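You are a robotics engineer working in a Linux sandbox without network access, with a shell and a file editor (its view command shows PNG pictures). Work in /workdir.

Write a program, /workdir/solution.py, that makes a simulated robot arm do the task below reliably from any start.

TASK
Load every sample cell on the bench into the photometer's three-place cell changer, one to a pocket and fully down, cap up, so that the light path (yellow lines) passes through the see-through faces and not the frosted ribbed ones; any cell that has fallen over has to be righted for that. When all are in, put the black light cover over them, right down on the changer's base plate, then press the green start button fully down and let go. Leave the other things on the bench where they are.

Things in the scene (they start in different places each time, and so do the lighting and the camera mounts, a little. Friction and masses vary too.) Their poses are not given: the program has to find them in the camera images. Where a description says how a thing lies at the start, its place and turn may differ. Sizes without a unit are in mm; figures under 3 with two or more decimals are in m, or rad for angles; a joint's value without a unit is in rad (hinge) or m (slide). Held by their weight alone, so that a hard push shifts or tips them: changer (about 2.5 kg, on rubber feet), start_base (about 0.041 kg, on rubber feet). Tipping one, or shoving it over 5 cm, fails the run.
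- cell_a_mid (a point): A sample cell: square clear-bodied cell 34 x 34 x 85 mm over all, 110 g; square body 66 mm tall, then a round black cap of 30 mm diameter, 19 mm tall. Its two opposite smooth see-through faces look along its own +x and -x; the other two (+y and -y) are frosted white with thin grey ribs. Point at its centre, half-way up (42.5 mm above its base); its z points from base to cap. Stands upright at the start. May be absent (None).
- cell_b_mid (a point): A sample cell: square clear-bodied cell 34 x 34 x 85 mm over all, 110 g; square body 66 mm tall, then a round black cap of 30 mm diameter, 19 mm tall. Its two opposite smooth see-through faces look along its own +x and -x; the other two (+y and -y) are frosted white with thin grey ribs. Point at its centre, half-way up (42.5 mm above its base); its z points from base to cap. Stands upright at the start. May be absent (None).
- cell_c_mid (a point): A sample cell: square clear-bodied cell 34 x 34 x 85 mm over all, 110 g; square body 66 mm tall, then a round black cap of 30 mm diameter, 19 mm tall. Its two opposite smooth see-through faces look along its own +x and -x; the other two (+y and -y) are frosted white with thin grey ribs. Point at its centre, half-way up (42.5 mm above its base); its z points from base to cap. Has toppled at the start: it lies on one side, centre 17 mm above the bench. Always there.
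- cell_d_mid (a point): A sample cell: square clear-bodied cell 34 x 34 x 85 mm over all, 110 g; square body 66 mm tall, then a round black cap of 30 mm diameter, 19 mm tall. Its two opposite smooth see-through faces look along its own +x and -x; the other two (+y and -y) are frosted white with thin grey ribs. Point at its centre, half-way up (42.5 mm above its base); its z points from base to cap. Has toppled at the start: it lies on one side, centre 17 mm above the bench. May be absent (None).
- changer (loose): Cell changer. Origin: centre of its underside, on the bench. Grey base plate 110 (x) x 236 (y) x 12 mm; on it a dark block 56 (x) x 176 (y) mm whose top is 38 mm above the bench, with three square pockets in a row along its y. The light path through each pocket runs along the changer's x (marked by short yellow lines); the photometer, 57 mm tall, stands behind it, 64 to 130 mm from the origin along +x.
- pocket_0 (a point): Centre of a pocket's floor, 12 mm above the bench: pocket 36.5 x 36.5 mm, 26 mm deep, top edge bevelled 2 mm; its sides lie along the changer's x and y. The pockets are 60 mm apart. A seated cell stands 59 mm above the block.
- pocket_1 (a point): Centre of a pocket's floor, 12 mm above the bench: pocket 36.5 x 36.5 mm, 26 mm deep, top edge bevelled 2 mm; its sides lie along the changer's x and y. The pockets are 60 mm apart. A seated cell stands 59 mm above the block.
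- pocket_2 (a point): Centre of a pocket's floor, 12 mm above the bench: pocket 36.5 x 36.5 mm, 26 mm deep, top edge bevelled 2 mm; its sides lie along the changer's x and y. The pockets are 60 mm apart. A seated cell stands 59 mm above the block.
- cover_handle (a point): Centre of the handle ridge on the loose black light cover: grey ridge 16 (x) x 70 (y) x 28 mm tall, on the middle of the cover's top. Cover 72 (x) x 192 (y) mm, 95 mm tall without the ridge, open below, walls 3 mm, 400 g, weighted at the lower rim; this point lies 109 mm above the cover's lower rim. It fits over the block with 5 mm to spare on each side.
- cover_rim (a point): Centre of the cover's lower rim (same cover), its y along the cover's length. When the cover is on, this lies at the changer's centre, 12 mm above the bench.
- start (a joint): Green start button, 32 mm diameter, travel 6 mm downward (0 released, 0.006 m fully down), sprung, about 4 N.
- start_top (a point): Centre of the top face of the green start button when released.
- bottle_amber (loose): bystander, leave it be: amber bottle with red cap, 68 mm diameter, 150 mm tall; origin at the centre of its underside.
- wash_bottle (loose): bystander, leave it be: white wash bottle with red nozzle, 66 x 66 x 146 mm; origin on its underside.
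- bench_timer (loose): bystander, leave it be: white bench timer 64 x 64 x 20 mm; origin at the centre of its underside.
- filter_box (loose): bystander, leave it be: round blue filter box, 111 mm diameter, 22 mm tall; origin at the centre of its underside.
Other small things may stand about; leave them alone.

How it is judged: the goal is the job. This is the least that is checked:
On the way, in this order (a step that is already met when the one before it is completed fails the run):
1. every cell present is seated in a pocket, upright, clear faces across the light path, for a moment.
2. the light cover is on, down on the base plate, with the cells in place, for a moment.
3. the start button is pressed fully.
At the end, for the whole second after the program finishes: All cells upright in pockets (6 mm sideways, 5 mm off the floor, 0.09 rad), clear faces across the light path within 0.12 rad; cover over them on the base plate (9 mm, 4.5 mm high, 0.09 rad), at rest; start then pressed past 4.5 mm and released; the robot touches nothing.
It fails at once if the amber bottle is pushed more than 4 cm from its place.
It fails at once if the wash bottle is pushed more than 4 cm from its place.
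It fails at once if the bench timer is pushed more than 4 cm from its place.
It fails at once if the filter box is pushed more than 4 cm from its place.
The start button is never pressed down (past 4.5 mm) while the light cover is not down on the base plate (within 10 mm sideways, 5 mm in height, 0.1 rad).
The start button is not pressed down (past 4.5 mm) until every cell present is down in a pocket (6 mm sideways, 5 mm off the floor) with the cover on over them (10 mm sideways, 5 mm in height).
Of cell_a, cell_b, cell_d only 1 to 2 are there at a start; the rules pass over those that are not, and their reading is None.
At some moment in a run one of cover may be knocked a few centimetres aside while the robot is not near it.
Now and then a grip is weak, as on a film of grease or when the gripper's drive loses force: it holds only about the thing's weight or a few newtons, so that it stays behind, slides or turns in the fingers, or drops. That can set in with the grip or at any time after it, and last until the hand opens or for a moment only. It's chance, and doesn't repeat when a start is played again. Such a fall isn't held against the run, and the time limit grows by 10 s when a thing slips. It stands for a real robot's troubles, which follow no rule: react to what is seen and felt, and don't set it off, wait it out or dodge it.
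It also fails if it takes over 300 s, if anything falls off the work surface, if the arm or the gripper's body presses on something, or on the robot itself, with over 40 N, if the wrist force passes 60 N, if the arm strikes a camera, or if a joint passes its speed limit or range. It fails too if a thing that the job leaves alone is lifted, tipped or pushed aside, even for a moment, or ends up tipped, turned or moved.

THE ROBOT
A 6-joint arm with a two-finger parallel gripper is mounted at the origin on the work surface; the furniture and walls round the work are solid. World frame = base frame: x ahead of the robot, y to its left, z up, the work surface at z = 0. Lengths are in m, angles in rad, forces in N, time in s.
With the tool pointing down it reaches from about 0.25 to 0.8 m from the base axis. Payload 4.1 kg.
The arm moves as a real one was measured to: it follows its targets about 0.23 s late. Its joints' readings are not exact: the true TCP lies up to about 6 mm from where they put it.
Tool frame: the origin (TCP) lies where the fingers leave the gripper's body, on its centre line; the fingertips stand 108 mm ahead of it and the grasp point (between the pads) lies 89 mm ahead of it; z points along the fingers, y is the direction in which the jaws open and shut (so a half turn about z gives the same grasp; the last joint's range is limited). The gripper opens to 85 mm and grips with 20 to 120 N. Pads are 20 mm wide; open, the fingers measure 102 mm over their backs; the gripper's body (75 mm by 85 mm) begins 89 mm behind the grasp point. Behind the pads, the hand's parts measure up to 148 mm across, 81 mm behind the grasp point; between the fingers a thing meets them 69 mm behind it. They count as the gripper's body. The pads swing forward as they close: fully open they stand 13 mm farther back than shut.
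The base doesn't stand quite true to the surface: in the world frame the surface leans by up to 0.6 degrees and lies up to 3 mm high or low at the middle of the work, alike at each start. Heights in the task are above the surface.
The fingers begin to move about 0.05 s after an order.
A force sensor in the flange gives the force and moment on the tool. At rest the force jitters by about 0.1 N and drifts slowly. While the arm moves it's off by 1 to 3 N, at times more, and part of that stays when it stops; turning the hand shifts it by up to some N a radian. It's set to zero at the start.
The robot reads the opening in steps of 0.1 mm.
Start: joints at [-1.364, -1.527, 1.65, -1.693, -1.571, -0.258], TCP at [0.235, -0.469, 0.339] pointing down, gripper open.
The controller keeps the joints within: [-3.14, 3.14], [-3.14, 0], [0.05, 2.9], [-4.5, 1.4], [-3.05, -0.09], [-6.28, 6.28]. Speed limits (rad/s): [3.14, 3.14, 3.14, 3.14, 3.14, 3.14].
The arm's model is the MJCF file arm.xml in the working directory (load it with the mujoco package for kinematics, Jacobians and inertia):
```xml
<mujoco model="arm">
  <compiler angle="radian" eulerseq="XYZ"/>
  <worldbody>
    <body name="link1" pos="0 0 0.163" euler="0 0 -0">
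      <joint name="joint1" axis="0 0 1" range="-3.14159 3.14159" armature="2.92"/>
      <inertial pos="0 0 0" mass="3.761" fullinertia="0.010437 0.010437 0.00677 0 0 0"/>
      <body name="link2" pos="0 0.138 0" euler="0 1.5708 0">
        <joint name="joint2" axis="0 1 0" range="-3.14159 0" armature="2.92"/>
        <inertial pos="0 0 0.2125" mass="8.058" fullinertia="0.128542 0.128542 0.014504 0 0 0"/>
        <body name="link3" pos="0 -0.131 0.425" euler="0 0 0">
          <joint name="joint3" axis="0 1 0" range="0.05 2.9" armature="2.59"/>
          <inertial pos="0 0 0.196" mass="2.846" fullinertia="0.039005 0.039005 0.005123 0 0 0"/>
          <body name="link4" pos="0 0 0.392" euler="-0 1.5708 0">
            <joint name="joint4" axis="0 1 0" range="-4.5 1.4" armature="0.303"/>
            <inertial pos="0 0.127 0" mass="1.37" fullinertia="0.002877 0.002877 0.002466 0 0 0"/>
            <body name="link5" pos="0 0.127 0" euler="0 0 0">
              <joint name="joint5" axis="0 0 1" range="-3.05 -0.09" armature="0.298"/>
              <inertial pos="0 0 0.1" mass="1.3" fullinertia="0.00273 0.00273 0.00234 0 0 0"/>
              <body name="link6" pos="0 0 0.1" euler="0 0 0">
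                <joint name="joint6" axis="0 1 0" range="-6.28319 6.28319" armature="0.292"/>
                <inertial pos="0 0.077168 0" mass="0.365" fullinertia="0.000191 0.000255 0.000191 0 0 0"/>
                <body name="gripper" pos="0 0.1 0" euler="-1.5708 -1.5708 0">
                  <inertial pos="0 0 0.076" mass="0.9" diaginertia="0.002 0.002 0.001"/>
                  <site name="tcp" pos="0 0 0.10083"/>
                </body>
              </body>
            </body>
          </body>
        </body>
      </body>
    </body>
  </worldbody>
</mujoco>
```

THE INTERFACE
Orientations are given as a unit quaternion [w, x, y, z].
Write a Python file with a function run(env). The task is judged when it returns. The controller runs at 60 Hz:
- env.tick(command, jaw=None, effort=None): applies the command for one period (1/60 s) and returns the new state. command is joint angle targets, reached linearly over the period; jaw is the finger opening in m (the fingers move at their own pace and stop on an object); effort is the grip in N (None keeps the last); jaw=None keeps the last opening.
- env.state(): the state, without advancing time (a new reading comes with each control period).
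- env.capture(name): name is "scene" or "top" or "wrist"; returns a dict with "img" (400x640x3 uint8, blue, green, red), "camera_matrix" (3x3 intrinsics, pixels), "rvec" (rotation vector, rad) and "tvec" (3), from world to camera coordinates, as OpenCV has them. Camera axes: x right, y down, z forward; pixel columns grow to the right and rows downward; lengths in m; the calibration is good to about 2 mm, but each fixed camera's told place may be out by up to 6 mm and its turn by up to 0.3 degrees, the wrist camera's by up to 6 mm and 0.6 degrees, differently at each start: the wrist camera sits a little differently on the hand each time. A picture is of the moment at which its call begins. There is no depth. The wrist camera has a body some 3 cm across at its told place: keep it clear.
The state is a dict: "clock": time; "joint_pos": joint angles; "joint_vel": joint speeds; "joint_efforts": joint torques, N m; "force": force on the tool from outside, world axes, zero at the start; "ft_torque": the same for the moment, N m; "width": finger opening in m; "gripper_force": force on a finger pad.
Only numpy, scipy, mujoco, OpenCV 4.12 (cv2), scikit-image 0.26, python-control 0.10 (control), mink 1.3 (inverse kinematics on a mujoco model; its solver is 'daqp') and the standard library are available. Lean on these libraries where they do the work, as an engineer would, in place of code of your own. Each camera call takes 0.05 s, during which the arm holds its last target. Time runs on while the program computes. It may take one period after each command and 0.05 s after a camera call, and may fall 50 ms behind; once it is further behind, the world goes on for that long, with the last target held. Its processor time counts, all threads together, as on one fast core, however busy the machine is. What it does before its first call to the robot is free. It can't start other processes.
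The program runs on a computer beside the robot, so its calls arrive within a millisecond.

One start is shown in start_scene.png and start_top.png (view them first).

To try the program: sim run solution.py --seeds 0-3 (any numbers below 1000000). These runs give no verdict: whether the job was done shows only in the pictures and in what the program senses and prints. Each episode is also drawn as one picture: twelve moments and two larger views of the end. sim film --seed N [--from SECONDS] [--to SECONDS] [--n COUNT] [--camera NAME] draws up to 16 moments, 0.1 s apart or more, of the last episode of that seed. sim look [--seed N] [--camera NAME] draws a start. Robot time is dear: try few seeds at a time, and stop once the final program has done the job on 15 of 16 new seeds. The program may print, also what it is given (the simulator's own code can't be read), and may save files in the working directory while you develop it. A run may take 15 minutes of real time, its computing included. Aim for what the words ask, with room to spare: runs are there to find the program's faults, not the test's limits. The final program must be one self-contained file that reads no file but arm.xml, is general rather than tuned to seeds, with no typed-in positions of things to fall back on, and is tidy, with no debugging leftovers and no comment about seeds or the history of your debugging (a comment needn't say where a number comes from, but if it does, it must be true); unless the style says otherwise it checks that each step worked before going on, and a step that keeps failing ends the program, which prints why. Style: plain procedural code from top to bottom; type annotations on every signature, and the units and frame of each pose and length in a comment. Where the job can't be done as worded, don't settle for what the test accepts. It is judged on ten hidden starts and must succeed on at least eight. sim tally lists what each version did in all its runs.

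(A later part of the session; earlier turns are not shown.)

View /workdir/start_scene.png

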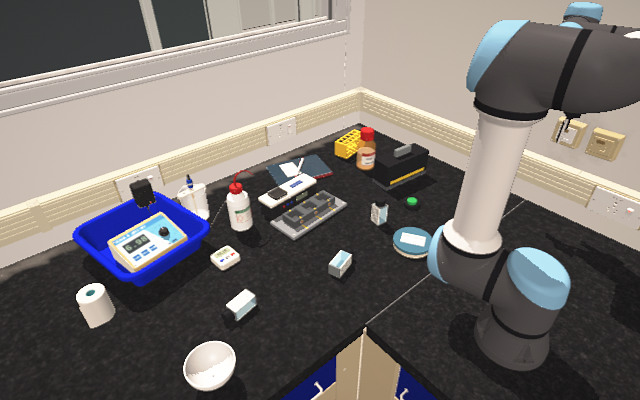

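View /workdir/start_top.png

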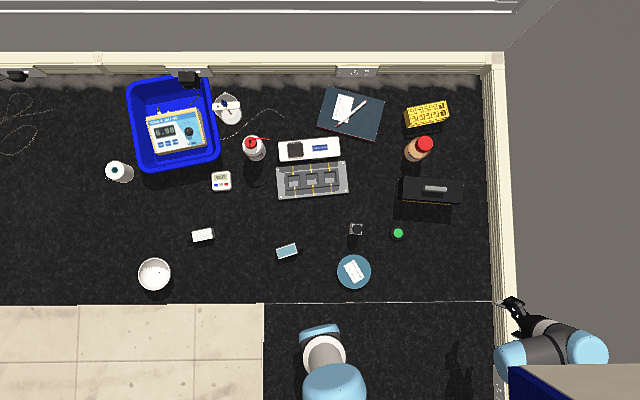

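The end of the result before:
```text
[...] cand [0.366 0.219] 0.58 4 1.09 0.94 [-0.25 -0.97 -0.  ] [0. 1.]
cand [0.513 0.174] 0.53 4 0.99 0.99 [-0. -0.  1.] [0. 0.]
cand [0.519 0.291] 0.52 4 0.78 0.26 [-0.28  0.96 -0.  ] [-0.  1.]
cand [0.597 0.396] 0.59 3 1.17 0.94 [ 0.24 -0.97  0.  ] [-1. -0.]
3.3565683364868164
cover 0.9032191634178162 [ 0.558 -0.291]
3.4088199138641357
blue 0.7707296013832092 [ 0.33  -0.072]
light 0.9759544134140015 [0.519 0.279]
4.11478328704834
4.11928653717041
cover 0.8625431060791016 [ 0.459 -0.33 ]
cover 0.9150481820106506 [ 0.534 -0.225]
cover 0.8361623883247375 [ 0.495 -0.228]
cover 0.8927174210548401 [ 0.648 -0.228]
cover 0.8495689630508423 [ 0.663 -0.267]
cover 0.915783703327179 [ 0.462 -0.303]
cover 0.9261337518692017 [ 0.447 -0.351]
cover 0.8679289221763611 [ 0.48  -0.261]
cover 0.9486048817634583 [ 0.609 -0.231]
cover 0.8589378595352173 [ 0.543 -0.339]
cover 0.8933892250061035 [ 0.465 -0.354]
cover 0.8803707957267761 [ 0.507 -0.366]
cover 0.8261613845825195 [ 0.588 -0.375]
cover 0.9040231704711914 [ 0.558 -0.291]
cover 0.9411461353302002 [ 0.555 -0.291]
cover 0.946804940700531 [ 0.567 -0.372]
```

```bash
cd /workdir; cat dev/part[1234].py dev/rec.py dev/drv.py > dev/r.py; sim run dev/r.py --seeds 16
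```

```text
seed 16: ran (56.31 s, 4.56 s of it while the program computed)
  peaks (forces smoothed over 0.04 s; joint_speed as a share of its limit): {'wrist_N': 6.76, 'joint_speed': 0.72}
  printed:
    changer 0.8290673494338989
    cal 9 [   4.8    2.    -1.3    5.6  -14.3   -2.6    4.7    1.9    2.5    2.8    0.2   -6.3    0.1   -0.5    1.2    1.1 -183.4] 0.219
    cand [0.366 0.219] 0.58 4 1.1 0.93 [-0.25 -0.97 -0.  ] [0. 1.]
    cand [0.513 0.174] 0.53 4 0.98 0.99 [-0. -0.  1.] [0. 0.]
    cand [0.519 0.291] 0.52 4 0.78 0.26 [-0.28  0.96 -0.  ] [-0.  1.]
    cand [0.597 0.396] 0.59 3 1.17 0.94 [ 0.24 -0.97  0.  ] [-1. -0.]
    cover 0.9016160368919373 [ 0.558 -0.291]
    blue 0.7700267434120178 [ 0.33  -0.072]
    light 0.9754167199134827 [0.519 0.279]
    inspect 1.05 1.0 [ 0.5095  0.1762 -0.0005] [ 0.    -0.001  1.   ] [ 0.5 -0.1 -0.7] 32.6083
    cover 0.9022009372711182 [ 0.558 -0.291]
    grip 0.031744 46.761022210121155
    held 0.031744 46.761510372161865 [-1.8  0.6  4.9]
    held 0.031744 46.2441623210907 [-1.4 -0.4 -1.7]
    held 0.031744 46.24408006668091 [-2.1  0.8 -1.1]
    lower True 1.4 [-1.6 -0.2  1.4] 43.1917
    held 0.031744 46.44318222999573 [-1.6 -0.2  1.2]
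    inspect 1.16 0.99 [0.3768 0.2554 0.0154] [-0.265 -0.964 -0.   ] [ 0.6 -0.5 -0.1] 49.275
    ends [np.float32(84.91113), np.float32(85.61458)]
    cover 0.9020609259605408 [ 0.558 -0.291]
    stand 44.97599717571635 0.06 [ 0.43623083  0.18054564 -0.00128801] 49.325
    grip 0.032 45.93817055225372
    held 0.032 45.977988839149475 [0.7 4.5 2.4]
    held 0.0 0.0 [ 1.2  3.6 -1.6]
    Stopped: it slipped out of the fingers.
    saved r 0d6d
seed 16 drawn, picture: /workdir/pics/film_7_16.png
1 run
```

```bash
cd /workdir; cat > dev/show.py <<'E'
import pickle,sys,cv2,numpy as np
shots,log=pickle.load(open(f'data/r_{sys.argv[1]}.pkl','rb'))
t0,t1=float(sys.argv[2]),float(sys.argv[3])
ims=[]
for i,c in enumerate(shots):
    if c['name']=='wrist' and t0<=c['s']['clock']<=t1:
        im=c['img'].copy(); cv2.putText(im,f"{i} {c['s']['clock']:.1f}",(5,390),0,.7,(0,255,255),2); ims.append(im)
ims=ims[:12]; ims+=[ims[0]*0]*(-len(ims)%3)
cv2.imwrite('dev/a.png',np.vstack([np.hstack(ims[i:i+3]) for i in range(0,len(ims),3)]))
E
cat > dev/lg.py <<'E'
robot,V,shots,log=load(f'data/r_{sys.argv[1]}.pkl')
for r in log[(log[:,0]>float(sys.argv[2]))&(log[:,0]<float(sys.argv[3]))][::int(sys.argv[4])]:
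    print(f'{r[0]:.2f}',(forward(r[1:7])[:3,3]*1e3).round(1),(forward(r[7:13])[:3,3]*1e3).round(1),r[13:16].round(1),r[16:19].round(2),(r[19]*1e3).round(1),r[20].round(1))
E
cat dev/part[1234].py dev/off.py dev/lg.py > dev/lgx.py
python dev/show.py 0d6d 29 60; python dev/lgx.py 0d6d 40.5 43.3 4;  python dev/lgx.py 0d6d 54 57 4
```

View /workdir/dev/a.png

```text
40.51 [636.   -9.1  98.2] [635.9  -9.1  98.5] [-2.   0.2 -0.8] [-0.    0.11  0.03] 31.7 46.2
40.58 [636.   -9.1  98.2] [635.9  -9.1  98.3] [-1.4  0.2 -0.9] [0.01 0.11 0.04] 31.7 46.2
40.64 [636.   -9.1  98.2] [635.9  -9.1  98.2] [-1.6  0.2 -0.9] [0.01 0.11 0.03] 31.7 46.2
40.71 [636.   -9.1  98.2] [635.9  -9.1  98.2] [-1.6  0.2 -0.8] [0.01 0.1  0.02] 31.7 46.2
40.77 [636.   -9.1  97.7] [635.9  -9.1  98.2] [-1.6  0.2 -0.8] [0.   0.1  0.03] 31.7 46.2
40.84 [636.   -9.1  95.7] [635.9  -9.1  98.1] [-1.7  0.1 -0.7] [0.01 0.1  0.03] 31.7 46.2
40.91 [636.   -9.1  93.7] [636.   -9.1  97.7] [-1.5  0.4 -0.7] [0.   0.09 0.02] 31.7 46.2
40.98 [636.   -9.1  91.6] [636.   -9.1  96.7] [-1.6 -0.  -0.8] [-0.01  0.11  0.03] 31.7 46.2
41.04 [636.   -9.1  89.6] [636.   -9.1  95.3] [-1.9  0.3 -0.7] [0.01 0.11 0.02] 31.7 46.2
41.11 [636.   -9.1  87.5] [636.   -9.1  93.6] [-1.8  0.6 -0.8] [0.02 0.1  0.02] 31.7 46.2
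41.17 [636.   -9.1  85.5] [635.9  -9.1  91.8] [-2.1 -0.2 -1.3] [-0.    0.13  0.04] 31.7 46.2
41.24 [636.   -9.1  83.5] [635.9  -9.1  89.9] [-2.3  0.3 -0.7] [0.02 0.14 0.04] 31.7 46.2
41.31 [636.   -9.1  81.4] [635.9  -9.1  87.9] [-2.   0.3 -0.4] [0.02 0.12 0.03] 31.7 46.2
41.38 [636.   -9.1  79.4] [636.   -9.1  85.9] [-2.1 -0.2 -0.9] [0.   0.12 0.04] 31.7 46.2
41.44 [636.   -9.1  77.4] [635.9  -9.1  83.9] [-1.8  0.5 -0.5] [0.01 0.13 0.03] 31.7 46.2
41.51 [636.   -9.1  75.3] [635.9  -9.1  81.9] [-1.9  0.2 -0.6] [0.01 0.11 0.03] 31.7 46.2
41.58 [636.   -9.1  73.3] [635.9  -9.1  79.8] [-1.9  0.5 -1. ] [0.01 0.12 0.03] 31.7 46.2
41.64 [636.   -9.1  71.2] [635.9  -9.1  77.8] [-2.   0.5 -1.3] [-0.    0.11  0.04] 31.7 46.2
41.71 [636.   -9.1  71.2] [636.   -9.1  75.8] [-1.8  0.2 -1. ] [0.01 0.11 0.02] 31.7 46.2
41.77 [636.   -9.1  71.2] [635.9  -9.1  74. ] [-1.5  0.3 -1.5] [0.   0.09 0.03] 31.7 46.2
41.84 [636.   -9.1  71.2] [635.9  -9.1  72.8] [-1.8  0.4 -1.3] [0.   0.1  0.03] 31.7 46.2
41.91 [636.   -9.1  71.2] [635.9  -9.1  72.1] [-2.   0.3 -0.6] [0.01 0.12 0.04] 31.7 46.2
41.98 [636.   -9.1  71.2] [635.9  -9.1  71.7] [-2.   0.3 -0.8] [-0.    0.12  0.04] 31.7 46.2
42.04 [636.   -9.1  71.2] [635.9  -9.1  71.4] [-1.8  0.1 -0.9] [-0.01  0.12  0.03] 31.7 46.2
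42.11 [636.   -9.1  71.2] [635.9  -9.1  71.3] [-1.8  0.1 -0.3] [-0.01  0.12  0.03] 31.7 46.2
42.17 [636.   -9.1  71.2] [635.9  -9.1  71.2] [-2.   0.  -0.8] [-0.    0.11  0.04] 31.7 46.2
42.24 [636.   -9.1  71.1] [635.9  -9.1  71.2] [-1.8 -0.  -0.7] [-0.01  0.11  0.04] 31.7 46.2
42.31 [636.   -9.1  70.6] [635.9  -9.1  71.2] [-1.8  0.2 -0.7] [-0.    0.12  0.03] 31.7 46.2
42.38 [636.   -9.1  70. ] [635.9  -9.1  71. ] [-1.9 -0.  -0.6] [-0.01  0.12  0.04] 31.7 46.2
42.44 [636.   -9.1  69.5] [635.9  -9.1  70.8] [-1.6  0.1 -0.9] [0.01 0.1  0.03] 31.7 46.2
42.51 [636.   -9.1  69. ] [635.9  -9.1  70.4] [-1.5  0.  -0.7] [-0.    0.09  0.03] 31.7 46.2
42.58 [636.   -9.1  68.4] [635.9  -9.1  70. ] [-1.7  0.1 -0.7] [-0.    0.11  0.04] 31.7 46.2
42.64 [636.   -9.1  67.9] [635.9  -9.1  69.5] [-1.7 -0.  -0.9] [-0.    0.1   0.04] 31.7 46.2
42.71 [636.   -9.1  67.4] [635.9  -9.1  69. ] [-1.4  0.  -0.6] [-0.01  0.1   0.05] 31.7 46.2
42.77 [636.   -9.1  66.8] [635.9  -9.1  68.5] [-1.7  0.2 -0.8] [-0.01  0.11  0.03] 31.7 46.2
42.84 [636.   -9.1  66.3] [635.9  -9.1  67.9] [-2.1  0.1 -1. ] [-0.    0.12  0.04] 31.7 46.2
42.91 [636.   -9.1  67.6] [636.   -9.1  67.6] [-3.   0.3  5.3] [0.08 0.56 0.03] 31.7 46.9
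42.98 [636.   -9.1  67.6] [636.2  -9.2  67.5] [-3.6  0.3  7.2] [0.05 0.7  0.05] 31.7 47.1
43.04 [636.   -9.1  67.6] [636.2  -9.2  67.6] [-2.7  0.1  4.5] [0.   0.42 0.04] 31.7 46.8
43.11 [636.   -9.1  67.6] [636.2  -9.2  67.6] [-1.9 -0.2  2.6] [-0.07  0.14  0.04] 31.7 46.6
43.17 [636.   -9.1  67.6] [636.2  -9.2  67.7] [-1.5 -0.3  1.4] [-0.09 -0.02  0.04] 31.7 46.5
43.29 [636.   -9.1  67.6] [636.1  -9.2  67.7] [-1.7  0.1  0.9] [-0.07  0.01  0.04] 31.7 46.4
54.01 [370.9 233.1  29.3] [371.  233.1  24.5] [ 1.1  3.8 -1.3] [ 1.3  -0.41  0.15] 33.4 12.3
54.08 [370.9 233.1  37.1] [370.9 233.   25.1] [ 0.7  3.8 -2.4] [ 1.43 -0.38  0.1 ] 33.5 11.1
54.14 [370.9 233.1  46.8] [370.8 233.   27.5] [ 0.8  3.5 -3.1] [ 1.46 -0.38  0.09] 33.5 9.9
54.21 [370.9 233.1  56.6] [370.8 233.   32.1] [ 0.8  3.3 -3. ] [ 1.43 -0.34  0.07] 33.5 8.5
54.27 [371.  233.1  64.4] [370.9 233.   38.7] [ 0.8  2.9 -2.4] [ 1.39 -0.33  0.05] 33.5 6.9
54.34 [371.  233.1  68.8] [371.  233.1  46.3] [ 0.7  3.6 -2.4] [ 1.38 -0.32  0.07] 33.2 8.0
54.41 [371.  233.1  69.3] [371.2 233.2  53.8] [ 1.6  3.  -0.9] [ 1.14 -0.43  0.25] 25.9 0.2
54.48 [371.  233.1  69.3] [371.2 233.2  59.7] [ 1.2  3.8 -1. ] [ 1.24 -0.29  0.09] 9.7 0.0
54.54 [371.  233.1  69.3] [371.2 233.2  63.7] [ 1.4  3.4 -0.7] [ 1.24 -0.31  0.09] 0.1 0.0
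54.61 [371.  233.1  69.3] [371.1 233.2  66.1] [ 1.2  3.9 -1. ] [ 1.27 -0.31  0.09] 0.0 0.0
54.67 [371.  233.1  69.3] [371.  233.1  67.5] [ 1.2  3.5 -1.3] [ 1.27 -0.31  0.1 ] 0.0 0.0
54.74 [371.  233.1  69.3] [371.  233.1  68.3] [ 1.3  3.8 -1.9] [ 1.3  -0.31  0.1 ] 0.0 0.0
54.81 [371.  233.1  69.3] [371.  233.1  68.8] [ 1.2  3.4 -1.7] [ 1.29 -0.33  0.1 ] 0.0 0.0
54.88 [371.  233.1  69.3] [371.  233.1  69. ] [ 1.2  3.5 -1.6] [ 1.28 -0.32  0.1 ] 0.0 0.0
54.94 [371.  233.1  69.3] [370.9 233.1  69.2] [ 1.2  3.5 -1.7] [ 1.28 -0.32  0.08] 0.0 0.0
```

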